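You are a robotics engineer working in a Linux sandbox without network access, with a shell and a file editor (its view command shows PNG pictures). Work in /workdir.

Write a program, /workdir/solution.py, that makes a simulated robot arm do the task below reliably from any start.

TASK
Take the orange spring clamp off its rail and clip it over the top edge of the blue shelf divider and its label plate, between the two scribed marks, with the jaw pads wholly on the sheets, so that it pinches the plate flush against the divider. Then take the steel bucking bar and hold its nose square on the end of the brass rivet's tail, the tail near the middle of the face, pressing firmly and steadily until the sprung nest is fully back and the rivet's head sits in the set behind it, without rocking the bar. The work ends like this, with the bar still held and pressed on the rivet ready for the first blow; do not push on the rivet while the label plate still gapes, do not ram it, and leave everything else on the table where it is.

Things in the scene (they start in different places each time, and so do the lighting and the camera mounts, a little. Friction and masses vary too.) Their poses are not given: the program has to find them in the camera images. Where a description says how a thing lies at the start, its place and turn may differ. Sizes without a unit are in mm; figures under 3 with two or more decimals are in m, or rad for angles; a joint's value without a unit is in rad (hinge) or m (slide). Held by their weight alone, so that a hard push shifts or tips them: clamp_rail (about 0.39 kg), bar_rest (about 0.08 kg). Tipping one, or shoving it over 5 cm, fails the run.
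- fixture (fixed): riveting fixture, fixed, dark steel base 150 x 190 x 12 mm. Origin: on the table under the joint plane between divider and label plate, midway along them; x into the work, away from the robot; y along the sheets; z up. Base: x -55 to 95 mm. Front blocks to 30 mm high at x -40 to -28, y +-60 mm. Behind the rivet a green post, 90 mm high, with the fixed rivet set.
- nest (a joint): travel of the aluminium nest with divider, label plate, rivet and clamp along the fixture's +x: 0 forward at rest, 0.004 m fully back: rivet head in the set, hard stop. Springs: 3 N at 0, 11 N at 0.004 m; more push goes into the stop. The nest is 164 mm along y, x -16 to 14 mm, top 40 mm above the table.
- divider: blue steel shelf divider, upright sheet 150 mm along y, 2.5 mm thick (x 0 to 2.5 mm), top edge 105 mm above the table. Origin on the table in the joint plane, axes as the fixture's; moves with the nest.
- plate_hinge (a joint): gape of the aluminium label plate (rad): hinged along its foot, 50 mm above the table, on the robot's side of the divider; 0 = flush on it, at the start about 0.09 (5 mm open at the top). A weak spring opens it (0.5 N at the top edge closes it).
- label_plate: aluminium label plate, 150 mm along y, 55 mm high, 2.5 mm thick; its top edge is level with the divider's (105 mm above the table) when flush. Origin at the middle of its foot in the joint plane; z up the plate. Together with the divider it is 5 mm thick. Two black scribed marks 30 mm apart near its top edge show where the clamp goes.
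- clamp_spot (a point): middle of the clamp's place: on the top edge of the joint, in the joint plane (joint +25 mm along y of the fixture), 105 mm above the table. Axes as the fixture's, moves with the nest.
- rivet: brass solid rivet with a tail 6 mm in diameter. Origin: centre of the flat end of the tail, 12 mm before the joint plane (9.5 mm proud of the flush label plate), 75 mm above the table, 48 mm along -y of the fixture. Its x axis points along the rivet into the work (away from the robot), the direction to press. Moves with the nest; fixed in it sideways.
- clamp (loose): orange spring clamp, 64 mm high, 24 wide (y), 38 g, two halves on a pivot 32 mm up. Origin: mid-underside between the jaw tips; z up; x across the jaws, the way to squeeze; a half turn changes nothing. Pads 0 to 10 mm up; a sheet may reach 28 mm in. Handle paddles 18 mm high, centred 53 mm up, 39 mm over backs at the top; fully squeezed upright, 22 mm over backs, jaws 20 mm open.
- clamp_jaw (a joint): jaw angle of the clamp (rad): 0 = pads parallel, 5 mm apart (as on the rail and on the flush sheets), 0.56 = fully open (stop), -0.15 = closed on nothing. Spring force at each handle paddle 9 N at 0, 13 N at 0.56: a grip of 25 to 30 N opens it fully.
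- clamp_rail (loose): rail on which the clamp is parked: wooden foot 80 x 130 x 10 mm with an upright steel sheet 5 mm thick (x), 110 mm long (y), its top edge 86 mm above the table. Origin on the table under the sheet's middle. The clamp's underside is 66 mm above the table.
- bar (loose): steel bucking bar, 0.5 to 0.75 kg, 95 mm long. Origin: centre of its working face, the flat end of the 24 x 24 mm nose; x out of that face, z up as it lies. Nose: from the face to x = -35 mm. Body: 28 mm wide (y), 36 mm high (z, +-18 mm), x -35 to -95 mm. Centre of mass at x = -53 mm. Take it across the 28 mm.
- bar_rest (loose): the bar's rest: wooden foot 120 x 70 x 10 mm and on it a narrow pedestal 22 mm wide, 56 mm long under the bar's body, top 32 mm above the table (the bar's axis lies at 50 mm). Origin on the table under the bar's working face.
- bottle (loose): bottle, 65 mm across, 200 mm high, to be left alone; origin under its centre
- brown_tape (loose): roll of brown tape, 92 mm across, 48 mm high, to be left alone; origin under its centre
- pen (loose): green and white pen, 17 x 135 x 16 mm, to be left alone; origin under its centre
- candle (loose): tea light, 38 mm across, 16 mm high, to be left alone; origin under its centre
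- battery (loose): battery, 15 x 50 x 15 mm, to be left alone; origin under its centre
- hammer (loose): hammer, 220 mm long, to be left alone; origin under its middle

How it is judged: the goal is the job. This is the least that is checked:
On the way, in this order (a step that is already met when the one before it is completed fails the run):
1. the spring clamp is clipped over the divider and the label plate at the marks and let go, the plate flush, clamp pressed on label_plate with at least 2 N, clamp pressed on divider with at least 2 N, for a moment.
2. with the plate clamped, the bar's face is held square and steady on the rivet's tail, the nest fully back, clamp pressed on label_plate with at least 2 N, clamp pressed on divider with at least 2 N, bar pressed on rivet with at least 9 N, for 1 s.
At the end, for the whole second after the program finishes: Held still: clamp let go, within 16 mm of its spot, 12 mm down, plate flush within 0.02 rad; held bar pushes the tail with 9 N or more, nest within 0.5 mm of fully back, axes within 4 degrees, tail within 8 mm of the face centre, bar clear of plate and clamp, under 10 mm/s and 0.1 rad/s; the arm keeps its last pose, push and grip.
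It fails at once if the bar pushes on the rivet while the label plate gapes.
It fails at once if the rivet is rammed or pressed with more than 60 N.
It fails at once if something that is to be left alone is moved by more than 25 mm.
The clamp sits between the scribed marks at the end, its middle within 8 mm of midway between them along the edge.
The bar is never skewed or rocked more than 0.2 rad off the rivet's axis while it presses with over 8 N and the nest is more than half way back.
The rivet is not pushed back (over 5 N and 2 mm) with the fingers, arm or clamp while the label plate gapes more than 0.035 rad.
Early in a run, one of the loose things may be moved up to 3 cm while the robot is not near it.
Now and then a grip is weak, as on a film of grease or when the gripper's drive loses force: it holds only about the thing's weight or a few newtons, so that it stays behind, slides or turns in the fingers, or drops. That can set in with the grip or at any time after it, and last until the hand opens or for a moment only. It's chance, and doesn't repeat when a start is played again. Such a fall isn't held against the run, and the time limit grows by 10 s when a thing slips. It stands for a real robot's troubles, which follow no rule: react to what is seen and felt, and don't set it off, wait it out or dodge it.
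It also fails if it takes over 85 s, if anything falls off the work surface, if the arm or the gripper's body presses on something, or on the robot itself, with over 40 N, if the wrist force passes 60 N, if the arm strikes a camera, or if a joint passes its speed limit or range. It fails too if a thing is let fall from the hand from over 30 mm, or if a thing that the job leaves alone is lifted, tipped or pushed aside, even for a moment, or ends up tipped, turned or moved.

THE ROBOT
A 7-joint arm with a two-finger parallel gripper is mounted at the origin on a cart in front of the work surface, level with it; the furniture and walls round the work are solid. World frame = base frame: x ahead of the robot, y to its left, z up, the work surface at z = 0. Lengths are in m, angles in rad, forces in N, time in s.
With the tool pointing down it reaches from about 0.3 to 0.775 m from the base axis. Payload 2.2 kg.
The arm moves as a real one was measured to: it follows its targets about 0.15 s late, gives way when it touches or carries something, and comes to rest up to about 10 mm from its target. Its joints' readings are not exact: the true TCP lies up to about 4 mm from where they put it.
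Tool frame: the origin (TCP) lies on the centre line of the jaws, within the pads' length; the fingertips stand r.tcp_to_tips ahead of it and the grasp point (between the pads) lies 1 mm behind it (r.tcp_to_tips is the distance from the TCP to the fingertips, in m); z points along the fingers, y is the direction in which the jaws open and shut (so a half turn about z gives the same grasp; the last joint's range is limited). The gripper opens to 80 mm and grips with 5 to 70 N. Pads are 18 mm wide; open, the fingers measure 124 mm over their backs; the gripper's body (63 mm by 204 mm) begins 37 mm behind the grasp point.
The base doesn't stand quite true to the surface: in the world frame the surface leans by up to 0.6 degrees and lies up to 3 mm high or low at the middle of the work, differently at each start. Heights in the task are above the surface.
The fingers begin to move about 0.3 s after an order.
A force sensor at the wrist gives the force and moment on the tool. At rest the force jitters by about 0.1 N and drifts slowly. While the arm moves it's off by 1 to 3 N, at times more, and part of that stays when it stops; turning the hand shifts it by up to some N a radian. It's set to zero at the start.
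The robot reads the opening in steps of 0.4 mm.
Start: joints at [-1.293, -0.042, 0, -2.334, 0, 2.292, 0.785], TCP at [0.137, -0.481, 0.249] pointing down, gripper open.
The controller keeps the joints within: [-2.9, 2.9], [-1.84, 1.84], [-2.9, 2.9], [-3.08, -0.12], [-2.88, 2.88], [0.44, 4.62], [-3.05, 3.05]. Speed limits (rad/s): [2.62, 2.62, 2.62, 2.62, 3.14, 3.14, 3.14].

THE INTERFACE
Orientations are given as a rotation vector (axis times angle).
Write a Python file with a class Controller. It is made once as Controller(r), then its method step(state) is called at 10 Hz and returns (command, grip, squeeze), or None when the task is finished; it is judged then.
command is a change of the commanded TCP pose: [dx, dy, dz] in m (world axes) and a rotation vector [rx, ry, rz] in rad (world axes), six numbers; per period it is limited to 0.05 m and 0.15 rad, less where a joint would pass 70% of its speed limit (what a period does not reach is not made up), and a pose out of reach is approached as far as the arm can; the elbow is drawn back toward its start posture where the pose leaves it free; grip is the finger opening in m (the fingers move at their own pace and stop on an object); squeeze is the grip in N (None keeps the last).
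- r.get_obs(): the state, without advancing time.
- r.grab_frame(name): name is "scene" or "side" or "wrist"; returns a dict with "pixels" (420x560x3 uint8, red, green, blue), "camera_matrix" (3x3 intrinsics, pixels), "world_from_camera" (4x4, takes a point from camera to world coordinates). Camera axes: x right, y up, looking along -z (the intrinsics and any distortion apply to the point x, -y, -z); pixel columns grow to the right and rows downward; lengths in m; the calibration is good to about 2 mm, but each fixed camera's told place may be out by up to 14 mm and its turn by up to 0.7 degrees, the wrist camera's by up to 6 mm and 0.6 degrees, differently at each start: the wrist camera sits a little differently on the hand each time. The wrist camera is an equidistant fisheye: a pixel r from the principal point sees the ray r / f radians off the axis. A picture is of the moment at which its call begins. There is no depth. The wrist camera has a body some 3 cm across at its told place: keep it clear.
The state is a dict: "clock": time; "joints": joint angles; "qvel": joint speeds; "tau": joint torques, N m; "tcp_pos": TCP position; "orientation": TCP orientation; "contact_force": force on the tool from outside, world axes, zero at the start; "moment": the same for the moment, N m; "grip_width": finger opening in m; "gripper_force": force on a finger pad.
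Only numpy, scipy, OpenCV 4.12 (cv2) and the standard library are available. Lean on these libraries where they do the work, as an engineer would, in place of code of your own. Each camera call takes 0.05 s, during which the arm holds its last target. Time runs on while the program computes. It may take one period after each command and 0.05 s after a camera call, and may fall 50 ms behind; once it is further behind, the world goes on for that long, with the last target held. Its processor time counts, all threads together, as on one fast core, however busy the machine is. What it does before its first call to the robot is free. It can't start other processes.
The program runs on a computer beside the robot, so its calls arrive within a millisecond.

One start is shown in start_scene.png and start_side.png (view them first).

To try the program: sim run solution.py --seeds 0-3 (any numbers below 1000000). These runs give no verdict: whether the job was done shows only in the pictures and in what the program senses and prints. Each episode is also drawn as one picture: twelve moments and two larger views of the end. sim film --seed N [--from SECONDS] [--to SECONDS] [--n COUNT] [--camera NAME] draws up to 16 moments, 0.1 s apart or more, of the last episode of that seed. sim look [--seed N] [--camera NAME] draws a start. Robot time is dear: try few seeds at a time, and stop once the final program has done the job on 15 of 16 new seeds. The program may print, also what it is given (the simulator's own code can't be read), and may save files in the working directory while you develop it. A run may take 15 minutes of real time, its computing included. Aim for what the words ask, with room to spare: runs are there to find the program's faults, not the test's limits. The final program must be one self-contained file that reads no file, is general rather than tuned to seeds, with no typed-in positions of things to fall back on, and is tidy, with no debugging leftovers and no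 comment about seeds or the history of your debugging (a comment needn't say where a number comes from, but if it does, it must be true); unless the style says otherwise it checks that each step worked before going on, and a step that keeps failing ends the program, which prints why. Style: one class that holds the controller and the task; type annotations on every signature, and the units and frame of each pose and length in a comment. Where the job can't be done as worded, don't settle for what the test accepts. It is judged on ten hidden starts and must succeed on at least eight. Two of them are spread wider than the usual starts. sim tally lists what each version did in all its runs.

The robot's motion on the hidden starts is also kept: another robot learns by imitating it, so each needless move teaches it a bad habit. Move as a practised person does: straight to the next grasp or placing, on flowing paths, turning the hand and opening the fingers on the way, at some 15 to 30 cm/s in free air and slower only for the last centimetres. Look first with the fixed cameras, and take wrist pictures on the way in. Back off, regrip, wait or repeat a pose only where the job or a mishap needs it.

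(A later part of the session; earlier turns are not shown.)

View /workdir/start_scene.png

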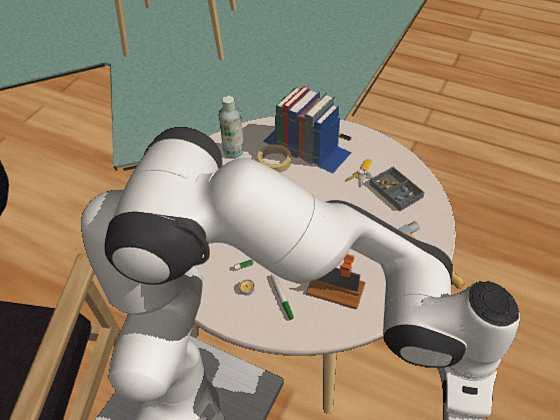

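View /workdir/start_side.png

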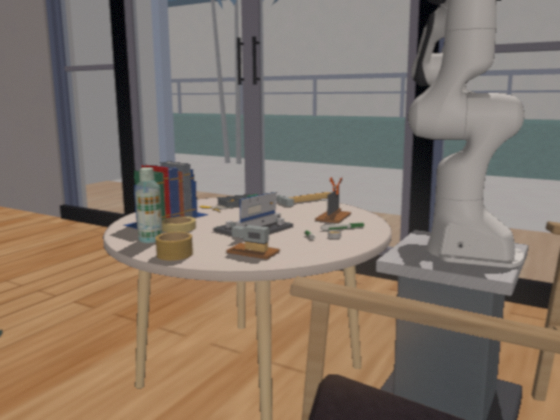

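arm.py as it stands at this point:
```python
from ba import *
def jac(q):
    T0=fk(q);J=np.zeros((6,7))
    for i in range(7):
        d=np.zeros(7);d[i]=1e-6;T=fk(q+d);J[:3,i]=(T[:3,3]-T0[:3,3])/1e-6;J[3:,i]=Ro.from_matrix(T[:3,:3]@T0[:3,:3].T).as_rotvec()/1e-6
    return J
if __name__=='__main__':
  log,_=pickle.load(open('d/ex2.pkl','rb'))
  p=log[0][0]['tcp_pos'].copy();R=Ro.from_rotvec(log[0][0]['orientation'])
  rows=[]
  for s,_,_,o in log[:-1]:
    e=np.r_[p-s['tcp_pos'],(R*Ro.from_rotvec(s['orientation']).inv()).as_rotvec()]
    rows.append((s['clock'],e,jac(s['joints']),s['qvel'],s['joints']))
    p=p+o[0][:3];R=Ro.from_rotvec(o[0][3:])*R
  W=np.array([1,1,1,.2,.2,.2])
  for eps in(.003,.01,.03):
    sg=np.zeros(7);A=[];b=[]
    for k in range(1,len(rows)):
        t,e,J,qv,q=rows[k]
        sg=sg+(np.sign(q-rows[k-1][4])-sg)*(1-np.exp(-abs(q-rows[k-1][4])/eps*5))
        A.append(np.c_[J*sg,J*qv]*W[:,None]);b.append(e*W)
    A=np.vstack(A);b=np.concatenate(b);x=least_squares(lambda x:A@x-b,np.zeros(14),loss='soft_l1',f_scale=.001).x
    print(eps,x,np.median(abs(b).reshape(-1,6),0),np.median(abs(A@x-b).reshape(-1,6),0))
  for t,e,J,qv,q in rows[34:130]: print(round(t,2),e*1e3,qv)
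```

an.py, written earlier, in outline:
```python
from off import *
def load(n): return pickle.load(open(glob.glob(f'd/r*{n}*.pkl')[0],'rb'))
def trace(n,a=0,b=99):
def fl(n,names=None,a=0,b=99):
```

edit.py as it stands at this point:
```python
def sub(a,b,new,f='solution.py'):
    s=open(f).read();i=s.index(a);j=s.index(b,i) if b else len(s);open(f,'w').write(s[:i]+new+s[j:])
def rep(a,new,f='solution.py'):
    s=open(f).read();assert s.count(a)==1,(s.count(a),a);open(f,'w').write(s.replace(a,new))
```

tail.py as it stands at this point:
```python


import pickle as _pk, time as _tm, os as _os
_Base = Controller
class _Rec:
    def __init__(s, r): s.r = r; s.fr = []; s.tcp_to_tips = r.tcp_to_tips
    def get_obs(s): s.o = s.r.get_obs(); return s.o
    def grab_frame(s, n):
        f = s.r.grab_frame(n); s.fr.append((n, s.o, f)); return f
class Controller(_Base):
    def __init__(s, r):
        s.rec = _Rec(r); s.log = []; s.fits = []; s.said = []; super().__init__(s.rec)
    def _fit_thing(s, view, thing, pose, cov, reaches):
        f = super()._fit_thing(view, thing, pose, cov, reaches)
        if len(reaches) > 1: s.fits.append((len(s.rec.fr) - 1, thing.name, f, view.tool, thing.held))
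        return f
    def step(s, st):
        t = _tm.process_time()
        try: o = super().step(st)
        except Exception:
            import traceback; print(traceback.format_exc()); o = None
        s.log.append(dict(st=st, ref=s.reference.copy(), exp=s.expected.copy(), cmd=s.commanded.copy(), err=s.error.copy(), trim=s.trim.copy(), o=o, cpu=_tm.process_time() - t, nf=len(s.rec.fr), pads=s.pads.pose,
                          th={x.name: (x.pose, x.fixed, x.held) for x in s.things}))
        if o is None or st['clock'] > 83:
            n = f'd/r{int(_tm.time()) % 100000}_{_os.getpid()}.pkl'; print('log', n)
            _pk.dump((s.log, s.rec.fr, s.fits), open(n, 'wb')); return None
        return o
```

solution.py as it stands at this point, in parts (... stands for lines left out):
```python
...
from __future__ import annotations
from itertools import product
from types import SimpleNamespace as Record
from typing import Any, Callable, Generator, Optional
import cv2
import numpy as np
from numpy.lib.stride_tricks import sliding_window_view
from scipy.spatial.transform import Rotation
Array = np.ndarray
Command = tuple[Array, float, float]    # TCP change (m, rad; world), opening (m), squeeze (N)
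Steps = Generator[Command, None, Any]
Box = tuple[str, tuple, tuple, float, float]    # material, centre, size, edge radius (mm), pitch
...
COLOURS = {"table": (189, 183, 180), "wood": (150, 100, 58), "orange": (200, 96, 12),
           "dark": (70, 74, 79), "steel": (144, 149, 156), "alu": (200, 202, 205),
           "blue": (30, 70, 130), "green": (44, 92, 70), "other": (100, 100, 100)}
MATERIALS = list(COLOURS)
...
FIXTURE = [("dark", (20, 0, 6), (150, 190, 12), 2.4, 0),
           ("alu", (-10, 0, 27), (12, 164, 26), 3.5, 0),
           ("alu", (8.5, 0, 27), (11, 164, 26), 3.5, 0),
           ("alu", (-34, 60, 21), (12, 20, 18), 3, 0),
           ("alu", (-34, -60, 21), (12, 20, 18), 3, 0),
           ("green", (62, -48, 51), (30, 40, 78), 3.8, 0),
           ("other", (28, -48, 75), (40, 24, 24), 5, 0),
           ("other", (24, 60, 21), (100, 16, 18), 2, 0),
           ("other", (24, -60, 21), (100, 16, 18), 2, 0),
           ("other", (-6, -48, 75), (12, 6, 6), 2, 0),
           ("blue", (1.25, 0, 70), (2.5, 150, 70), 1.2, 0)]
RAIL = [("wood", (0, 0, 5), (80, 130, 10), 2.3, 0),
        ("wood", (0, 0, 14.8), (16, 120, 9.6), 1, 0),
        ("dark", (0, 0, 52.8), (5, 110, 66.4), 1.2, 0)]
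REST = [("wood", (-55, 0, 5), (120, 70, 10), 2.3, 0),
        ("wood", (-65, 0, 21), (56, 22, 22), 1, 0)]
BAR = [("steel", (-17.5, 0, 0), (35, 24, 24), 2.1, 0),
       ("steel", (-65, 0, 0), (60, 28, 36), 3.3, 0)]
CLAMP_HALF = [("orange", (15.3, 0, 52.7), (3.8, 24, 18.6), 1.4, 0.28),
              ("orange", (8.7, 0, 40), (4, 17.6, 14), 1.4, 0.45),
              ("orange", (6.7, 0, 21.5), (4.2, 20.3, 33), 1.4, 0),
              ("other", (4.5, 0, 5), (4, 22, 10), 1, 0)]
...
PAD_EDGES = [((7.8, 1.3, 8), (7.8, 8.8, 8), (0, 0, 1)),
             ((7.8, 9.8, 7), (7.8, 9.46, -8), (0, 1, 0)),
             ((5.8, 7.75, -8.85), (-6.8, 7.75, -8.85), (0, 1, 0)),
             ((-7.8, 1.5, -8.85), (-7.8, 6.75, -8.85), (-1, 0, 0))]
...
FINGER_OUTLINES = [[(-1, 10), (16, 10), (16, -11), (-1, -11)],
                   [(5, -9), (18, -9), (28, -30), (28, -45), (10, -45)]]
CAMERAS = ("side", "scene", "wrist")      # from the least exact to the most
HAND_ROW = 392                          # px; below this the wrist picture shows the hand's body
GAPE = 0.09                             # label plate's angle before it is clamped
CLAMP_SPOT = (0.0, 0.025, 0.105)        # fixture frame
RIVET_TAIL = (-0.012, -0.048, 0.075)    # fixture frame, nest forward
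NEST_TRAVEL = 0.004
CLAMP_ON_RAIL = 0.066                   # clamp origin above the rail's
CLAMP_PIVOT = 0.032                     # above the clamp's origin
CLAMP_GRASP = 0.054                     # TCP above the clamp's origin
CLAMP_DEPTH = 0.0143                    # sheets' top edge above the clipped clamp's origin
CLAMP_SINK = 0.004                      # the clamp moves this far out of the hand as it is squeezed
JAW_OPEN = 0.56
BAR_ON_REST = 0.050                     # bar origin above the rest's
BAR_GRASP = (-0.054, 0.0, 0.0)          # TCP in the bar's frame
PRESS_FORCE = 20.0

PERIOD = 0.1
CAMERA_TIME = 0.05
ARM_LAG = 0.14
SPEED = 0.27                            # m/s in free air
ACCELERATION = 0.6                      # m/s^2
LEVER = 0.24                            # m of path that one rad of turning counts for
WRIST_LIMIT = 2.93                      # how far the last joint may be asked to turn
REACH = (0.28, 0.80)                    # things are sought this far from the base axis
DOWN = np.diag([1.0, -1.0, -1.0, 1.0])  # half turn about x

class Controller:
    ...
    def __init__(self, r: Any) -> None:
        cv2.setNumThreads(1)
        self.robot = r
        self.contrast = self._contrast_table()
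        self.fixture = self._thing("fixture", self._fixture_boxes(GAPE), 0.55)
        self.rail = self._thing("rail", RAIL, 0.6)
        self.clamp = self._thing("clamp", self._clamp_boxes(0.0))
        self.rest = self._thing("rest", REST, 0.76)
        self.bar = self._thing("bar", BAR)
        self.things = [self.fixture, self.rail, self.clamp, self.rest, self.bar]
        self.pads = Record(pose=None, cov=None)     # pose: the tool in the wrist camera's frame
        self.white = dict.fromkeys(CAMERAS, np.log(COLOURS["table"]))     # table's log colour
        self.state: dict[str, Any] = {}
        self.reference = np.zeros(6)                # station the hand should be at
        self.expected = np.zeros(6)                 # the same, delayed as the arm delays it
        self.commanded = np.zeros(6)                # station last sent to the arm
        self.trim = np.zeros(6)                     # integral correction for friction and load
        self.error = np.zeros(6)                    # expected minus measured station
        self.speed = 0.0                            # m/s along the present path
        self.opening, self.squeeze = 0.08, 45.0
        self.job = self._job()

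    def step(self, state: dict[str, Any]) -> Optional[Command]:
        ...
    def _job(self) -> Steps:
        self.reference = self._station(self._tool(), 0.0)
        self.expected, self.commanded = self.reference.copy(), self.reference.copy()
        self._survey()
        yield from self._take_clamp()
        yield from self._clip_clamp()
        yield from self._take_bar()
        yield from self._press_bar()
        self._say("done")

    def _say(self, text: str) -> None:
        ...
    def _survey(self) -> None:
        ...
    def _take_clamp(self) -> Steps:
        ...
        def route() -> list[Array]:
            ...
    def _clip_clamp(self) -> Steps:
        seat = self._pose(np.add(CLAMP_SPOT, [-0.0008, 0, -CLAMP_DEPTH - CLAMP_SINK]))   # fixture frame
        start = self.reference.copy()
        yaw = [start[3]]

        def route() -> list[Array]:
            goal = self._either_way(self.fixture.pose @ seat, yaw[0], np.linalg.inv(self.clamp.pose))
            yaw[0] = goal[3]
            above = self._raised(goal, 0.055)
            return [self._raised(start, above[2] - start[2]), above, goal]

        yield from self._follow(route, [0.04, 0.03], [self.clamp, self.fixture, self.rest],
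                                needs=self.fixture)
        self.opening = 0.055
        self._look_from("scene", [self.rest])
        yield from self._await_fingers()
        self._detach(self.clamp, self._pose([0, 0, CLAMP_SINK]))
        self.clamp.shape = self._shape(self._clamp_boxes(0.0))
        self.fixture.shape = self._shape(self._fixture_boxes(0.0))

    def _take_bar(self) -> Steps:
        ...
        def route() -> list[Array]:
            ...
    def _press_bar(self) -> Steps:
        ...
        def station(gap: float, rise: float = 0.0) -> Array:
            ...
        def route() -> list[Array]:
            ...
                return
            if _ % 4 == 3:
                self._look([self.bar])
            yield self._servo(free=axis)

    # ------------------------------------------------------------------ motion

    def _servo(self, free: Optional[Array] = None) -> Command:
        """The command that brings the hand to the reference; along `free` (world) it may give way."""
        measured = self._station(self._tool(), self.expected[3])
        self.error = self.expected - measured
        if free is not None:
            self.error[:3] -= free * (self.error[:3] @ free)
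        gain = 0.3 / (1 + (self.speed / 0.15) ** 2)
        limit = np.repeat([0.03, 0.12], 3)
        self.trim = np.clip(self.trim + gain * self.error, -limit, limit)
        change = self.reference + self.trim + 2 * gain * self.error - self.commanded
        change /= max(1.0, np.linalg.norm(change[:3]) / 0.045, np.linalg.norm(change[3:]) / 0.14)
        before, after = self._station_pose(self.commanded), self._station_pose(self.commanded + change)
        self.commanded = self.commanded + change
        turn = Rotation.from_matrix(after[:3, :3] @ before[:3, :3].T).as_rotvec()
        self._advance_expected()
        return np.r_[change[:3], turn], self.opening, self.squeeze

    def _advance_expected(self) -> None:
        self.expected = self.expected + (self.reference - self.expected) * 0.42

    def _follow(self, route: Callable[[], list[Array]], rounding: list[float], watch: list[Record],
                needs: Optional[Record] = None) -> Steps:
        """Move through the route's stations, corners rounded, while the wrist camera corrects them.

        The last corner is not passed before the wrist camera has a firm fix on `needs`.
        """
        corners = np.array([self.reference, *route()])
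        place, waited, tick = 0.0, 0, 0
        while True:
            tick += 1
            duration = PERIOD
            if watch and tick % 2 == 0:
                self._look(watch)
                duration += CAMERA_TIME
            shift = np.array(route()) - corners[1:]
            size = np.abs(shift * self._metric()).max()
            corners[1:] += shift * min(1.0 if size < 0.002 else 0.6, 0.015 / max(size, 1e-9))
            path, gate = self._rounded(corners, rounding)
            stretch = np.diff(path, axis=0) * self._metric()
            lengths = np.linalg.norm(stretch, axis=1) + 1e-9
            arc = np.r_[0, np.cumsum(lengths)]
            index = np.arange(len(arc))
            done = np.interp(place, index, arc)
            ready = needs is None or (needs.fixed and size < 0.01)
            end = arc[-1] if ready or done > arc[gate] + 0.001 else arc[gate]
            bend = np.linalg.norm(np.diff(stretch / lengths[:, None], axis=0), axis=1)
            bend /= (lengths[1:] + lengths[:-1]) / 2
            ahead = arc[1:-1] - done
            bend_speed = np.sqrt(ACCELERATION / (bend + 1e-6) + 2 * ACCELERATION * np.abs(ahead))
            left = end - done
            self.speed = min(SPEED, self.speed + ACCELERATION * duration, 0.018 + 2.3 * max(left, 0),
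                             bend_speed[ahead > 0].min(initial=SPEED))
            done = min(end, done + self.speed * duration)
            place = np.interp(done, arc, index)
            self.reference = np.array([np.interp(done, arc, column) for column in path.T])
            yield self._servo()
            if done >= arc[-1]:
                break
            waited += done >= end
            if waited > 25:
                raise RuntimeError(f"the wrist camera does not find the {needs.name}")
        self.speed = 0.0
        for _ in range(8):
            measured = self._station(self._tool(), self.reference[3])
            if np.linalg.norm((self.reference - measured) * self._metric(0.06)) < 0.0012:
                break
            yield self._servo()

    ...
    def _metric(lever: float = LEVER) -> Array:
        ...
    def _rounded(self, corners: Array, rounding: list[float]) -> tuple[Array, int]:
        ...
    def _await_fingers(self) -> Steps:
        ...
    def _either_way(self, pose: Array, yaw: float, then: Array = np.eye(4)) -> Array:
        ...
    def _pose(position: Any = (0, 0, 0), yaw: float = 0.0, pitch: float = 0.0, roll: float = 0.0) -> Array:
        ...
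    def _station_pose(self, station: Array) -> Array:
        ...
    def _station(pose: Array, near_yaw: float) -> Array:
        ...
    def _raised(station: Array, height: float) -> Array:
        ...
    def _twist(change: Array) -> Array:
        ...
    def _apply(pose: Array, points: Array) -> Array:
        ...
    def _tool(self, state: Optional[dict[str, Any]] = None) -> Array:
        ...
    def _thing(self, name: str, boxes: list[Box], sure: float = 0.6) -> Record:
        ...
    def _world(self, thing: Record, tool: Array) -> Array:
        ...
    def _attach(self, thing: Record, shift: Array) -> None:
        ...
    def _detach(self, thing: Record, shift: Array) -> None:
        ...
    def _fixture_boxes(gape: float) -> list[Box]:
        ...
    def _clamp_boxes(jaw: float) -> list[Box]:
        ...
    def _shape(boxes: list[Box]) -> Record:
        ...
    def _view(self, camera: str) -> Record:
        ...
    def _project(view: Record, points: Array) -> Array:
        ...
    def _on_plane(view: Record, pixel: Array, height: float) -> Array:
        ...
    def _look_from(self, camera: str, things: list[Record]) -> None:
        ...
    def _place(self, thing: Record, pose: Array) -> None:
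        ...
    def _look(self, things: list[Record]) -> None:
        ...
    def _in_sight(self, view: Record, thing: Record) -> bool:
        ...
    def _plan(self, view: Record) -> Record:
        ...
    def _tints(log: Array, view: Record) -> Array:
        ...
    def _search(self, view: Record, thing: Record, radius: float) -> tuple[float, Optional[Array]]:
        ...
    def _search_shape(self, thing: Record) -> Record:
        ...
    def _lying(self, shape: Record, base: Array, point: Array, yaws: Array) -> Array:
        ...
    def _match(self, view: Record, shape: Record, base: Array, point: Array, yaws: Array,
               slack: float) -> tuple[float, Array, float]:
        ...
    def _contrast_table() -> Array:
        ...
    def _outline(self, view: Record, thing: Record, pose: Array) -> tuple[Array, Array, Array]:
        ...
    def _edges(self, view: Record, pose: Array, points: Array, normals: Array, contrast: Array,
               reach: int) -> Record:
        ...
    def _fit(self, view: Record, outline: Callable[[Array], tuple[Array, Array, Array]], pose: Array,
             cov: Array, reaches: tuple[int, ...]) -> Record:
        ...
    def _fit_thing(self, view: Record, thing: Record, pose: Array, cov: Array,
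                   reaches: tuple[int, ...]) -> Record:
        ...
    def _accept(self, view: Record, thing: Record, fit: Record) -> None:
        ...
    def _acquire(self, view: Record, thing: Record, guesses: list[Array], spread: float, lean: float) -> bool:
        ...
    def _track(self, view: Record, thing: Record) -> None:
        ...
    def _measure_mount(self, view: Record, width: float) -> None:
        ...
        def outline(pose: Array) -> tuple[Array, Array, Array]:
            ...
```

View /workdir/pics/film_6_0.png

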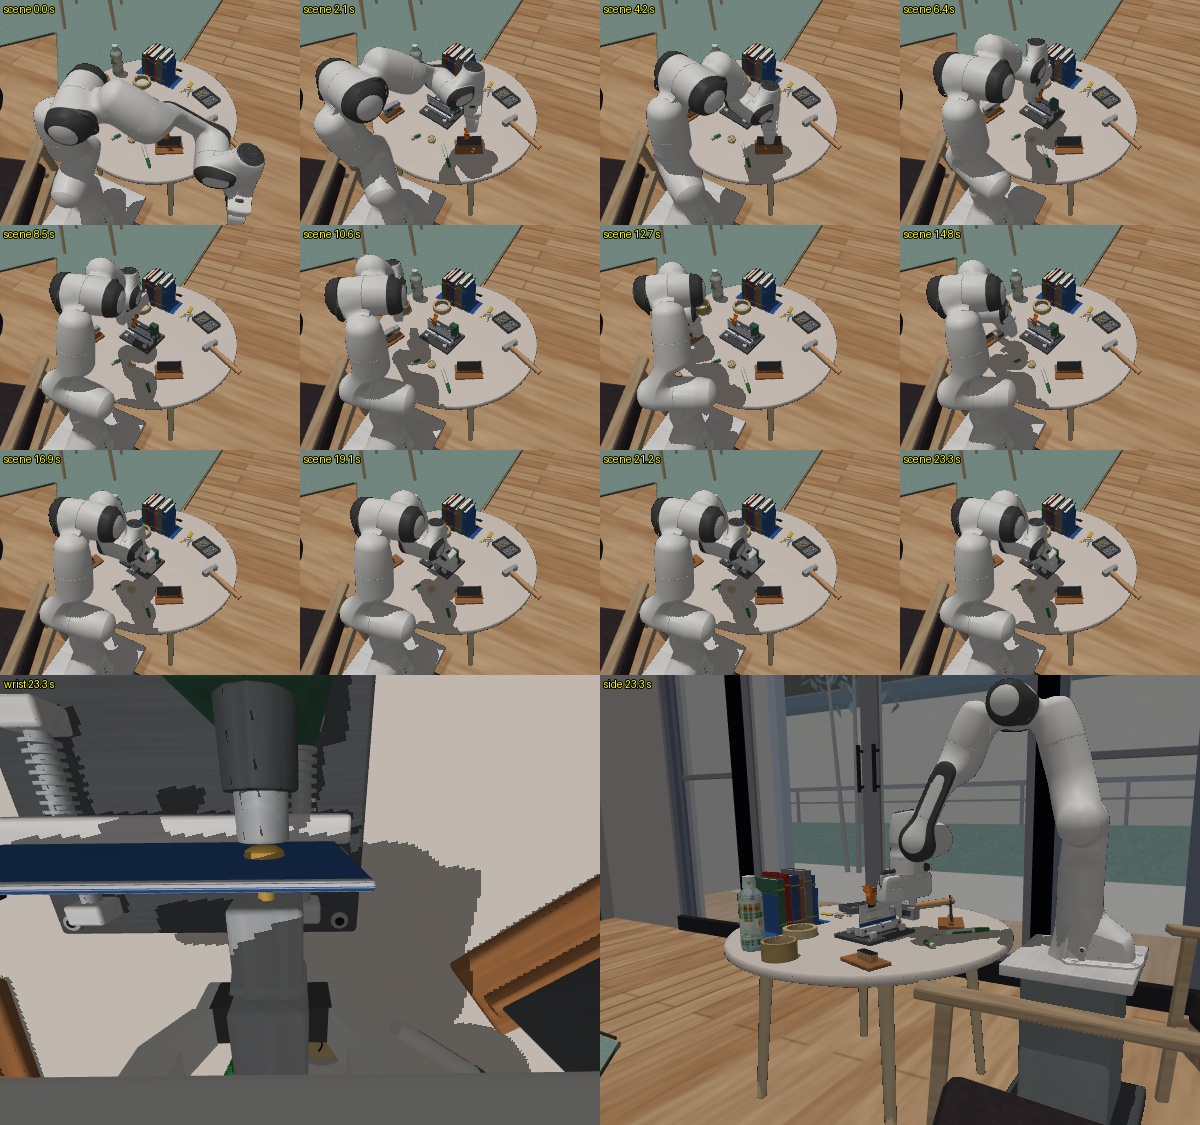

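```bash
cd /workdir; cat > dyn.py <<'E'
from arm import *
import an
DH=[(0,.333,0),(0,0,-1),(0,.316,1),(.0825,0,1),(-.0825,.384,-1),(0,0,1),(.088,0,1)]
MS=[4.97,.647,3.23,3.59,1.23,1.67,.736+.8];CM=[(.004,.002,-.048),(-.003,-.029,.003),(.028,.039,-.067),(-.053,.104,.027),(-.012,.041,-.038),(.06,-.014,-.01),(.003,0,.105)]
IN=[(.70,.71,.009),(.008,.028,.026),(.037,.036,.011),(.026,.02,.028),(.036,.029,.009),(.002,.004,.005),(.018,.016,.008)]
def kin(q):
    T=np.eye(4);Ts=[]
    for (a,d,al),t in zip(DH,q):
        c,s=np.cos(t),np.sin(t);ca,sa=(1,0) if al==0 else (0,al)
        T=T@np.array([[c,-s,0,a],[s*ca,c*ca,-sa,-d*sa],[s*sa,c*sa,ca,d*ca],[0,0,0,1]]);Ts.append(T)
    Ts=np.array(Ts);z=Ts[:,:3,2];o=Ts[:,:3,3];M=np.zeros((7,7));G=[]
    for i in range(7):
        c=Ts[i,:3,:3]@CM[i]+o[i];Jv=np.cross(z,c-o).T;Jv[:,i+1:]=0;Jw=z.T.copy();Jw[:,i+1:]=0;R=Ts[i,:3,:3]
        M+=MS[i]*Jv.T@Jv+Jw.T@R@np.diag(IN[i])@R.T@Jw
    E=T@TIP;return E,np.r_[np.cross(z,E[:3,3]-o).T,z.T],M
TIP=se3([0,0,.2112,0,0,-np.pi/4])
def diff(A,B): return np.r_[A[:3,3]-B[:3,3],Ro.from_matrix(A[:3,:3]@B[:3,:3].T).as_rotvec()]
def ik(T,q):
    for _ in range(4):
        E,J,_=kin(q);q=q+np.linalg.pinv(J)@diff(T,E)
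    return q
Q0=np.array([-1.293,-0.042,0,-2.334,0,2.292,0.785])
DT=.005
def prep(sts,os_):
    t=np.array([s['clock'] for s in sts]);Q=np.array([s['joints'] for s in sts]);T=kin(Q0)[0];qi=lambda x:np.array([np.interp(x,t,c) for c in Q.T])
    kt=[0];kq=[Q0]
    for k in range(len(t)-1):
        T=T.copy();T[:3,3]+=os_[k][0][:3];T[:3,:3]=Ro.from_rotvec(os_[k][0][3:]).as_matrix()@T[:3,:3]
        kt+=[t[k+1]-.1,t[k+1]];kq+=[kq[-1],ik(T,qi(t[k+1]+.15))]
    tt=np.arange(0,t[-1]+.02,DT);K=[kin(qi(x)) for x in tt[::4]]
    return NS(t=t,Q=Q,kt=np.array(kt)+np.arange(len(kt))*1e-7,kq=np.array(kq),tt=tt,J=np.array([k[1] for k in K]),M=np.array([k[2] for k in K]),Jm=np.array([kin(q)[1] for q in Q]))
def unpack(X):
    e=np.exp(X);return NS(Kq=e[:,:7]*[40,30,50,25,35,25,10],D=e[:,7:14]*[4,6,5,5,3,2,1],f=e[:,14:21]*.5,Kx=np.repeat(e[:,21:23]*[400,15],3,1),Dx=np.repeat(e[:,23:25]*[37,2],3,1),arm=e[:,25]*.1,delay=X[:,26]*.05,b=X[:,27:34]*.3,sig=e[:,34]*.001,ramp=X[:,35])
def mats(p,J,M):
    I=np.eye(7);K=p.Kq[:,:,None]*I+np.einsum('ij,pi,ik->pjk',J,p.Kx,J);D=p.D[:,:,None]*I+np.einsum('ij,pi,ik->pjk',J,p.Dx,J);M=M+p.arm[:,None,None]*I
    return K,D,M,np.linalg.inv(M+DT*D+DT*DT*K)
def adv(p,m,q,v,z,qd):
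    K,D,M,A=m;mv=lambda a,b:(a@b[...,None])[...,0]
    v=mv(A,mv(M,v)+DT*(mv(K,qd-q)-p.f*z+p.b));d=v*DT/p.sig[:,None]
    return q+v*DT,v,z+(np.sign(d)-z)*(1-np.exp(-abs(d)))
def simu(X,d):
    p=unpack(X);P=len(X);q=np.tile(d.Q[0],(P,1));v=q*0;z=q*0;out=[]
    QD=np.stack([np.stack([np.interp(d.tt-dl,d.kt,c) for c in d.kq.T],1) for dl in p.delay],1)
    for i in range(len(d.tt)):
        if i%4==0: m=mats(p,d.J[i//4],d.M[i//4])
        out.append(q);q,v,z=adv(p,m,q,v,z,QD[i])
    e=np.array(out)[np.round(d.t/DT).astype(int)]-d.Q[:,None]
    return np.einsum('nij,npj->pni',d.Jm,e)*[1,1,1,.2,.2,.2]*1e3
if __name__=='__main__':
    log,_=pickle.load(open('d/ex2.pkl','rb'));D=[prep([l[0] for l in log],[l[3] for l in log])]
    log=[l for l in an.load(1546)[0] if l['st']['clock']<13];D.append(prep([l['st'] for l in log],[l['o'] for l in log]))
    F=lambda X:np.hstack([simu(X,d).reshape(len(X),-1) for d in D]+[X*1.])
    def jc(x): Y=F(np.vstack([x,x+np.eye(36)*1e-3]));return (Y[1:]-Y[0]).T/1e-3
    r=least_squares(lambda x:F(x[None])[0],np.zeros(36),jc,loss='soft_l1',max_nfev=25)
    print(unpack(r.x[None]));np.save('dyn.npy',r.x)
    for d in D: print(np.sqrt((simu(r.x[None],d)[0]**2).mean(0)))
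E
time OMP_NUM_THREADS=1 python3 dyn.py
```

```text
namespace(Kq=array([[141.8823,  55.2629, 134.1053,  24.7383,  87.8536,  44.7372,  11.497 ]]), D=array([[11.1464,  8.3611, 13.6083,  6.3915,  8.2853,  4.5459,  1.1951]]), f=array([[1.0483, 1.4801, 0.9592, 0.5503, 2.204 , 1.4292, 0.3919]]), Kx=array([[528.3145, 528.3145, 528.3145,  12.9566,  12.9566,  12.9566]]), Dx=array([[16.1695, 16.1695, 16.1695,  1.874 ,  1.874 ,  1.874 ]]), arm=array([0.0856]), delay=array([0.0621]), b=array([[-0.7487,  1.1352,  0.1667, -1.2504, -0.0425, -0.5389,  0.0489]]), sig=array([0.0001]), ramp=array([0.]))
[0.7913 0.7051 0.4972 0.4124 0.3257 0.4028]
[0.9835 0.7981 0.5961 0.4571 0.6193 0.497 ]

real	0m24.603s
user	0m23.649s
sys	0m0.877s
```

```bash
cd /workdir; cat > tune.py <<'E'
from dyn import *
import solution as S
from multiprocessing import Pool
class Arm:
    def __init__(s,scale=1.,seed=0):
        x=np.load('dyn.npy');x[14:21]+=np.log(scale);s.p=unpack(x[None]);s.q=Q0[None].copy();s.v=s.q*0;s.z=s.q*0;s.qd=Q0.copy();s.T=kin(Q0)[0];s.t=0;s.buf=[Q0]*12;s.F=np.zeros(6);s.tr=[];s.b0=s.p.b.copy();s.run(.5,s.qd)
    def run(s,T,q1):
        n=round(T/DT)
        for i in range(n):
            if i%10==0: E,J,M=kin(s.q[0]);m=mats(s.p,J,M);s.p.b=s.b0+J.T@s.F
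            s.buf.append(s.qd+(q1-s.qd)*i/n);s.q,s.v,s.z=adv(s.p,m,s.q,s.v,s.z,s.buf.pop(0))
        s.qd=q1;s.t+=T
    def get_obs(s):
        E=kin(s.q[0])[0];return dict(clock=s.t,joints=s.q[0],qvel=s.v[0],tcp_pos=E[:3,3],orientation=Ro.from_matrix(E[:3,:3]).as_rotvec(),contact_force=s.F[:3],grip_width=.05)
    def cmd(s,c):
        s.T[:3,3]+=c[:3];s.T[:3,:3]=Ro.from_rotvec(c[3:]).as_matrix()@s.T[:3,:3]
        J=kin(s.qd)[1];N=np.eye(7)-np.linalg.pinv(J)@J;s.run(.1,ik(s.T,s.qd+.04*N@(Q0-s.qd)))
class C(S.Controller):
    def _look(s,w): s.robot.run(.05,s.robot.qd)
    def _servo(s,free=None):
        P=s.P;st=s.robot.get_obs();q=st['joints'];J=kin(q)[1]
        m=s._station(s._tool(st),s.reference[3]);cy,sy=np.cos(m[3]),np.sin(m[3])
        B=np.eye(6);B[3:,3:]=[[0,0,1],[-sy,cy,0],[cy,sy,0]];J=B@J
        tau=np.array([P['t1'],P['t2'],P['t1'],P['t4'],P['t5'],P['t5'],P['t5']])
        if not hasattr(s,'h'): s.h=[s.reference.copy()]*2;s.sg=np.zeros(7)
        s.error=s.h[-1]*(1-P['d'])+s.h[-2]*P['d']-m-J@(tau*st['qvel'])
        g=P['ki']/(1+(s.speed/P['v0'])**2)
        dq=np.linalg.pinv(J)@(s.reference-s.h[-1]+s.error*P['es'])
        s.sg+=(np.sign(dq)-s.sg)*(1-np.exp(-abs(dq)/P['sq']))
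        ff=J@(s.sg*np.array([P['f1'],P['f2'],P['f1'],P['f4'],P['f5'],P['f6'],P['f7']]))
        s.trim=s.trim+g*s.error;s.h=[s.h[-1],s.reference.copy()]
        ch=s.reference+s.trim+ff+P['kp']*s.error-s.commanded
        ch/=max(1.0,np.linalg.norm(ch[:3])/0.045,np.linalg.norm(ch[3:])/0.14)
        b,a=s._station_pose(s.commanded),s._station_pose(s.commanded+ch);s.commanded=s.commanded+ch
        return np.r_[ch[:3],Ro.from_matrix(a[:3,:3]@b[:3,:3].T).as_rotvec()],0,0
def trial(P,cls=C,verbose=False,scales=(1.,1.)):
    cost=0;rows=[]
    for sc,(cl,fx,br) in zip(scales,[((.413,-.138,-1.1),(.548,.092,-1.78),(.445,.3,-.37)),((.5,.24,1.4),(.6,-.03,1.6),(.44,-.22,.2))]):
        a=Arm(sc);c=CTL[cls];c.robot=a;c.P=P;c.state=a.get_obs();c.trim=np.zeros(6);c.speed=0
        if hasattr(c,'h'): del c.h
        c.reference=c._station(c._tool(),0);c.commanded=c.reference.copy();c.expected=c.reference.copy()
        if cls is not C: c.reset()
        st=lambda p,z:np.array([p[0],p[1],z,p[2],0,0]);R=c._raised
        for k in range(4):
            s0=c.reference.copy();g=[st(cl,.12),st(fx,.147),st(br,.052),np.array([fx[0]-.07,fx[1]-.06,.075,0,0,0])][k];bk=lambda d,h:g+[-d,0,h,0,0,0]
            W,rd=[([R(g,.11),g],[.07]),([R(s0,.08),R(g,.055),g],[.04,.03]),([R(s0,.05),R(g,.13),g],[.025,.08]),([R(s0,.06),bk(.051,.02),bk(.024,0),g],[.04,.04,.012])][k]
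            if k==3: a.F[2]=-6;
            if k==3: c.trim[2]+=.004
            t0=a.t;lat=[];E=[]
            for o in c._follow(lambda:W,rd,[1]):
                a.cmd(o[0]);c.state=a.get_obs();e=c._station(c._tool(),g[3])-g;ax=0 if k==3 else 2
                e[:3]+=.04*np.array([0,0,0]);E.append(e)
                if np.linalg.norm(e[:3])<.022: lat.append(np.linalg.norm(np.delete(e[:3],ax)))
            T=a.t-t0;hold=[]
            for i in range(8):
                a.cmd(c._servo()[0]);c.state=a.get_obs();e=c._station(c._tool(),g[3])-g;E.append(e);hold.append(np.linalg.norm(e*c._metric(.08)))
            rows.append((T,max(lat)*1e3,np.mean(hold[2:])*1e3,max(hold[2:])*1e3))
            if verbose>1: print((np.array(E[-24:])*1e3).round(1))
    rows=np.array(rows)
    if verbose: print(rows.round(2))
    return (rows@[1,.3,1,1]).mean()
CTL={C:C(None)}
P0=dict(t1=.08,t2=.12,t4=.15,t5=.09,d=.5,ki=.25,v0=.15,es=0.01,sq=.002,f1=.002,f2=.006,f4=.006,f5=.015,f6=.02,f7=.012,kp=.05)
def obj(x): return trial(dict(zip(P0,np.array(list(P0.values()))*np.exp(x))),scales=(1.15,.85))
if __name__=='__main__':
    print(trial(P0,verbose=1));print(trial(dict(P0,f1=0,f2=0,f4=0,f5=0,f6=0,f7=0),verbose=1))
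    rng=np.random.default_rng(0);mu=np.zeros(len(P0));sd=np.ones(len(P0))*.5
    with Pool(4) as pool:
        for it in range(16):
            X=mu+sd*rng.normal(size=(48,len(mu)));y=np.array(pool.map(obj,X));el=X[np.argsort(y)[:10]];sd=.6*sd+.4*np.sqrt(((el-mu)**2).mean(0));mu=el.mean(0);print(it,y.min(),np.median(y),flush=True)
    P=dict(zip(P0,(np.array(list(P0.values()))*np.exp(mu)).round(4).tolist()));print(P,sd);trial(P,verbose=1)
E
time OMP_NUM_THREADS=1 python3 tune.py
```

```text
[[ 3.55  3.53  0.32  0.35]
 [ 3.3   8.68  1.83  2.83]
 [ 3.9   4.4   1.4   1.73]
 [ 3.15  2.91  0.55  0.65]
 [ 5.6  10.19  0.43  0.54]
 [ 3.3   9.54  0.56  0.69]
 [ 3.9   2.35  0.45  0.67]
 [ 2.65  3.19  0.58  0.74]]
7.1404318138831435
[[ 3.55  2.69  0.45  0.56]
 [ 3.3   9.22  2.69  3.44]
 [ 3.9   2.26  1.61  1.84]
 [ 3.15  5.46  0.5   0.67]
 [ 5.6   4.25  0.45  0.71]
 [ 3.3  10.44  0.9   1.08]
 [ 3.8   1.    0.46  0.66]
 [ 2.65  5.34  0.84  0.96]]
7.403664313061109
multiprocessing.pool.RemoteTraceback: 
"""
Traceback (most recent call last):
  File "/workdir/tune.py", line 64, in obj
    def obj(x): return trial(dict(zip(P0,np.array(list(P0.values()))*np.exp(x))),scales=(1.15,.85))
                       ~~~~~^^^^^^^^^^^^^^^^^^^^^^^^^^^^^^^^^^^^^^^^^^^^^^^^^^^^^^^^^^^^^^^^^^^^^^^
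  File "/workdir/tune.py", line 57, in trial
    rows.append((T,max(lat)*1e3,np.mean(hold[2:])*1e3,max(hold[2:])*1e3))
                   ~~~^^^^^
ValueError: max() iterable argument is empty
"""

The above exception was the direct cause of the following exception:

Traceback (most recent call last):
  File "/workdir/tune.py", line 70, in <module>
    X=mu+sd*rng.normal(size=(48,len(mu)));y=np.array(pool.map(obj,X));el=X[np.argsort(y)[:10]];sd=.6*sd+.4*np.sqrt(((el-mu)**2).mean(0));mu=el.mean(0);print(it,y.min(),np.median(y),flush=True)
                                                     ~~~~~~~~^^^^^^^
ValueError: max() iterable argument is empty

real	0m54.916s
user	3m6.747s
sys	0m0.261s
```

```bash
cd /workdir; python3 - <<'E'
from edit import *
rep('''            done = min(end, done + self.speed * duration)
''','''            if done > arc[gate] and left > 0.012:       # on the last leg: wait for the hand to get in line
                offset = self.state["tcp_pos"] - corners[-1, :3]
                leg = corners[-1, :3] - corners[-2, :3]
                astray = np.linalg.norm(np.cross(offset, leg)) / (np.linalg.norm(leg) + 1e-9)
                self.speed = min(self.speed, max(0.008, 0.03 + 4.0 * (left - 0.018) - 10.0 * astray))
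            done = min(end, done + self.speed * duration)
''')
rep("max(lat)*1e3","max(lat+[0.] if lat else [.03])*1e3","tune.py")
rep("<.022","<.02","tune.py")
rep("s.reference+s.trim+ff+","s.reference+(s.reference-s.h[-2])*P['ld']+s.trim+ff+","tune.py")
rep("kp=.05)","kp=.05,ld=.1)","tune.py")
rep("R(s0,.08),R(g,.055),g],[.04,.03]","R(s0,.09),R(g,.065),g],[.045,.035]","tune.py")
E
time OMP_NUM_THREADS=1 python3 tune.py
```

```text
[[4.3  2.51 0.44 0.55]
 [4.2  1.32 1.97 2.29]
 [4.35 1.47 1.18 1.3 ]
 [3.65 2.37 0.63 0.75]
 [7.4  2.23 0.61 1.03]
 [4.1  1.19 0.7  0.7 ]
 [4.55 0.73 1.24 1.36]
 [3.15 3.88 0.55 0.73]]
7.0547313725325935
[[4.35 1.95 0.34 0.42]
 [4.3  1.8  1.73 2.12]
 [4.3  1.83 1.48 1.73]
 [3.65 2.66 0.66 0.85]
 [6.55 0.83 1.8  2.24]
 [4.1  1.17 0.8  0.81]
 [4.1  1.37 1.41 1.68]
 [3.15 4.05 0.86 1.04]]
7.39646000714275
0 6.909184395025182 8.81522609803272
1 6.937887496719049 8.113899307883214
2 6.604876791239089 8.074093470647481
3 6.578170081906475 7.566616386831477
4 6.582624163889982 7.267579781095117
5 6.404278781680851 6.847749906086949
6 6.316431176278091 6.951994733677454
7 6.235313685998321 6.760814442889509
8 6.342290231471212 6.711106913040124
9 6.2566075361534566 6.511293477271421
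10 6.189607044932701 6.467682597425488
11 6.0366379441225755 6.439900996219411
12 6.045013543973942 6.408486349532331
13 6.063852126133979 6.305327445292267
14 6.021121058812639 6.222579147947643
15 6.009970661526571 6.249723535330717
{'t1': 0.0536, 't2': 0.0807, 't4': 0.0792, 't5': 0.1066, 'd': 1.6358, 'ki': 0.3222, 'v0': 0.0479, 'es': 0.0139, 'sq': 0.0014, 'f1': 0.0008, 'f2': 0.0017, 'f4': 0.003, 'f5': 0.0171, 'f6': 0.0267, 'f7': 0.0327, 'kp': 0.0717, 'ld': 0.0573} [0.1754 0.1164 0.0929 0.1451 0.072  0.0855 0.1686 0.3491 0.3035 0.295  0.5118 0.24   0.2333 0.1697 0.3394 0.4052 0.2907]
[[4.95 0.96 0.44 0.47]
 [4.5  1.11 1.11 1.34]
 [4.6  0.81 0.71 0.82]
 [3.35 0.93 0.24 0.36]
 [7.35 1.07 0.64 0.73]
 [4.8  0.65 0.35 0.38]
 [4.7  0.8  0.22 0.22]
 [2.85 1.27 0.29 0.31]]

real	17m14.381s
user	63m32.064s
sys	0m0.604s
```

```bash
cd /workdir; python3 - <<'E'
from edit import *
sub("    def _servo(","    def _follow(",'''    def _servo(self, free: Optional[Array] = None) -> Command:
        """The command that brings the hand to the reference; along `free` (world) it may give way.

        Joint friction is fed forward, and what error is left is integrated, most when moving slowly.
        """
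        measured = self._station(self._tool(), self.reference[3])
        jacobian = self._jacobian(measured)
        self.error = (0.4 * self.recent[-2] + 0.6 * self.recent[-3] - measured
                      - jacobian @ (JOINT_LAG * self.state["qvel"]))
        if free is not None:
            self.error[:3] -= free * (self.error[:3] @ free)
        limit = np.repeat([0.03, 0.12], 3)
        self.trim = np.clip(self.trim + self.error * 0.3 / (1 + (self.speed / 0.07) ** 2), -limit, limit)
        turning = np.linalg.pinv(jacobian) @ (self.reference - self.recent[-1])
        self.rubbing += (np.sign(turning) - self.rubbing) * (1 - np.exp(-np.abs(turning) / 0.0014))
        self.recent = self.recent[1:] + [self.reference.copy()]
        change = self.reference + self.trim + jacobian @ (JOINT_FRICTION * self.rubbing) - self.commanded
        change /= max(1.0, np.linalg.norm(change[:3]) / 0.048, np.linalg.norm(change[3:]) / 0.145)
        before, after = self._station_pose(self.commanded), self._station_pose(self.commanded + change)
        self.commanded = self.commanded + change
        turn = Rotation.from_matrix(after[:3, :3] @ before[:3, :3].T).as_rotvec()
        return np.r_[change[:3], turn], self.opening, self.squeeze

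    def _jacobian(self, station: Array) -> Array:
        """Change of the station per rad of each joint, for a hand that is near upright."""
        link, columns = np.eye(4), []
        cos, sin = np.cos(station[3]), np.sin(station[3])
        for (length, twist, offset), angle in zip(LINKS, self.state["joints"]):
            link = link @ self._pose([length, 0, 0], roll=twist * np.pi / 2) @ self._pose([0, 0, offset], angle)
            x, y, z = axis = link[:3, 2]
            columns.append([*np.cross(axis, station[:3] - link[:3, 3]), z, cos * y - sin * x, cos * x + sin * y])
        return np.transpose(columns)

''')
rep("ARM_LAG = 0.14\n",'''# The arm's links as (length, twist in quarter turns, offset): modified Denavit-Hartenberg.
LINKS = [(0, 0, 0.333), (0, -1, 0), (0, 1, 0.316), (0.0825, 1, 0), (-0.0825, -1, 0.384), (0, 1, 0), (0.088, 1, 0)]
JOINT_LAG = np.array([0.055, 0.08, 0.055, 0.08, 0.1, 0.1, 0.1])                 # s
JOINT_FRICTION = np.array([0.001, 0.002, 0.001, 0.003, 0.017, 0.026, 0.025])    # rad that it holds back
''')
rep("        self.expected = np.zeros(6)                 # the same, delayed as the arm delays it\n","        self.recent: list[Array] = []               # the last three of those\n        self.rubbing = np.zeros(7)                  # which way each joint last turned, -1 to 1\n")
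rep("self.expected, self.commanded = self.reference.copy(), self.reference.copy()","self.recent, self.commanded = [self.reference.copy()] * 3, self.reference.copy()")
rep("exp=s.expected.copy(), ","","tail.py")
rep("self._raised(goal, 0.055)","self._raised(goal, 0.065)");rep("[0.04, 0.03], [self.clamp","[0.045, 0.035], [self.clamp")
rep('''        seat = self._pose(np.add''','''        if self.fixture.pose is None:       # the rail and the bar's rest flank it
            self.fixture.pose = self._pose((self.rail.pose[:3, 3] + self.rest.pose[:3, 3]) / 2)
        seat = self._pose(np.add''')
E
python3 -c "
from an import *
log,fr,fits=load(1546)
for L in log[105:150:2]: print(round(L['st']['clock'],2),(L['trim']*1e3).round(1),L['st']['contact_force'],L['st']['moment'])
fl(1545)
pics(1546,[12,14,21,23,25,26,31,37,38,44,46,57],4,.9)"
```

View /workdir/m.png

```text
12.49 [  6.1   6.1   1.4   4.8 -19.5  14.7] [-2.1465 -0.2072 -0.6724] [-0.0669  0.071   0.0087]
12.69 [  4.4   4.6   1.3   4.5 -16.5  10. ] [-2.2425 -0.2891  0.3743] [0.0499 0.0835 0.0178]
12.89 [  2.8   2.2   0.7   1.5 -11.1   6.1] [-2.4518 -0.5522 -0.0307] [0.016  0.0996 0.0148]
13.09 [ 1.   3.6  1.4  3.4 -5.7  6.9] [-1.7926 -0.6259 -0.1527] [-0.0443  0.0824  0.0112]
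13.29 [ 0.5  3.5  2.2  5.7 -2.2  7.3] [-2.0301 -0.2846 -0.3192] [0.0139 0.1063 0.0127]
13.49 [ 1.   2.   3.1  6.7 -1.1  6.4] [-2.8515 -0.0358 -0.1104] [0.012 0.121 0.015]
13.69 [-0.2  2.8  3.8  7.9  0.3  5.5] [0.2508 1.4349 1.4908] [ 0.3974 -0.3929 -0.0697]
13.89 [-1.2  3.3  4.3  8.4  1.7  4.5] [-1.0709 -1.7945 -0.7813] [-0.3158 -0.0989  0.016 ]
14.14 [-1.3  2.8  6.5  8.4  2.1  3.8] [-2.4524 -0.3286 -7.9672] [-0.0326  0.1473  0.0127]
14.39 [-2.6  0.3 10.2  9.5  3.4  2.3] [-0.422   0.4949 -5.194 ] [ 0.1935 -0.0853  0.0136]
14.64 [-3.5 -1.2  8.7 10.8  4.1  3.4] [-2.0191 -0.6573 -4.8066] [ 0.0817  0.0291 -0.0032]
14.89 [-3.1 -0.9  8.7 12.6  0.9  8.5] [-3.0612 -3.2696 -8.3322] [-0.1444  0.      0.0078]
15.14 [-3.   0.2  9.5 14.7 -4.1 13. ] [-3.6499 -0.9503 -6.5162] [-0.1331 -0.0195  0.0026]
15.39 [ -1.    4.1   9.4  16.3 -12.7  17.3] [-2.5886 -4.8224 -5.5691] [-0.404   0.1999  0.0223]
15.64 [  5.    9.6   5.7  13.  -16.5  17. ] [-2.0209 -2.2633 -6.122 ] [-0.1518  0.1998  0.0266]
15.89 [  6.7   7.6   3.9   6.6 -12.4  14.7] [-0.5109 -0.4982 -7.0372] [-0.018  -0.0004  0.0176]
16.14 [ 3.3  4.5  6.3  5.8 -7.  13.6] [-0.7856 -0.9496 -6.3466] [-0.1141 -0.0182  0.0133]
16.34 [ 0.6  5.7  8.6  9.7 -3.1 13.3] [-1.8604 -1.5062 -6.5792] [-0.1199  0.119   0.0104]
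16.54 [-0.7  4.6 10.2  9.  -0.2 11.9] [-2.6521 -0.1904 -6.5921] [0.0215 0.1489 0.0198]
16.74 [-1.2  2.4 10.6  6.5  1.5  9.8] [-2.2636 -0.3861 -6.1984] [-0.0173  0.1352  0.0211]
16.94 [-1.4  1.4 10.7  7.1  2.1  7.9] [-2.4028 -1.2126 -6.6574] [-0.0883  0.1303  0.0138]
17.14 [-1.4  1.5 11.   9.6  2.3  6.1] [-2.0857 -0.6361 -6.1608] [-0.0803  0.1253  0.0166]
17.39 [-1.4  1.4 11.  12.1  3.2  4.1] [-1.996  -0.8966 -6.3707] [-0.0549  0.1336  0.0221]
f6 1.31 rail      98/101/166 0.97 [ 552.4 -146.6   -0.7] [ 0.009  0.002 -0.004]
f7 1.56 rail      139/160/165 0.87 [ 552.6 -146.5   -1.1] [ 0.016  0.012 -0.001]
f7 1.56 clamp     31/34/68 0.91 [ 555.2 -154.6   64.6] [0.03  0.001 0.001]
f8 1.81 rail      140/156/164 0.90 [ 552.9 -146.7   -1.5] [ 0.017  0.013 -0.001]
f8 1.81 clamp     68/75/75 0.91 [ 555.5 -154.7   63.6] [ 0.022 -0.003  0.019]
f9 2.06 rail      137/141/152 0.97 [ 552.9 -147.3   -1.5] [ 0.017  0.013 -0.   ]
f9 2.06 clamp     59/71/71 0.83 [ 555.3 -155.2   63.7] [ 0.027 -0.004  0.025]
f10 2.31 rail      163/170/170 0.96 [ 552.9 -147.9   -1.4] [0.017 0.012 0.   ]
f10 2.31 clamp     60/67/67 0.90 [ 554.6 -156.2   64.3] [ 0.026 -0.003  0.024]
f10 2.31 fixture   34/121/247 0.28 [633.   77.7  -1.2] [-1.368  0.004 -0.   ]
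f11 2.56 rail      126/130/130 0.97 [ 552.8 -148.5   -1. ] [0.017 0.011 0.   ]
f11 2.56 clamp     58/66/66 0.88 [ 554.6 -156.4   64.2] [ 0.026 -0.002  0.025]
f11 2.56 fixture   31/135/247 0.23 [631.   74.8  -1.5] [-1.442 -0.     0.001]
f12 2.81 rail      128/134/134 0.96 [ 553.  -148.6   -0.8] [ 0.017  0.01  -0.   ]
f12 2.81 clamp     57/67/67 0.85 [ 554.4 -157.    64.9] [0.024 0.001 0.022]
f13 3.06 rail      124/134/134 0.93 [ 553.1 -148.7   -0.8] [ 0.018  0.01  -0.001]
f13 3.06 clamp     60/68/68 0.88 [ 554.3 -157.3   65.2] [0.023 0.004 0.019]
f14 3.31 rail      118/124/124 0.95 [ 553.  -148.8   -0.8] [ 0.017  0.01  -0.001]
f14 3.31 clamp     60/67/67 0.90 [ 554.2 -157.6   65.3] [0.023 0.005 0.019]
```

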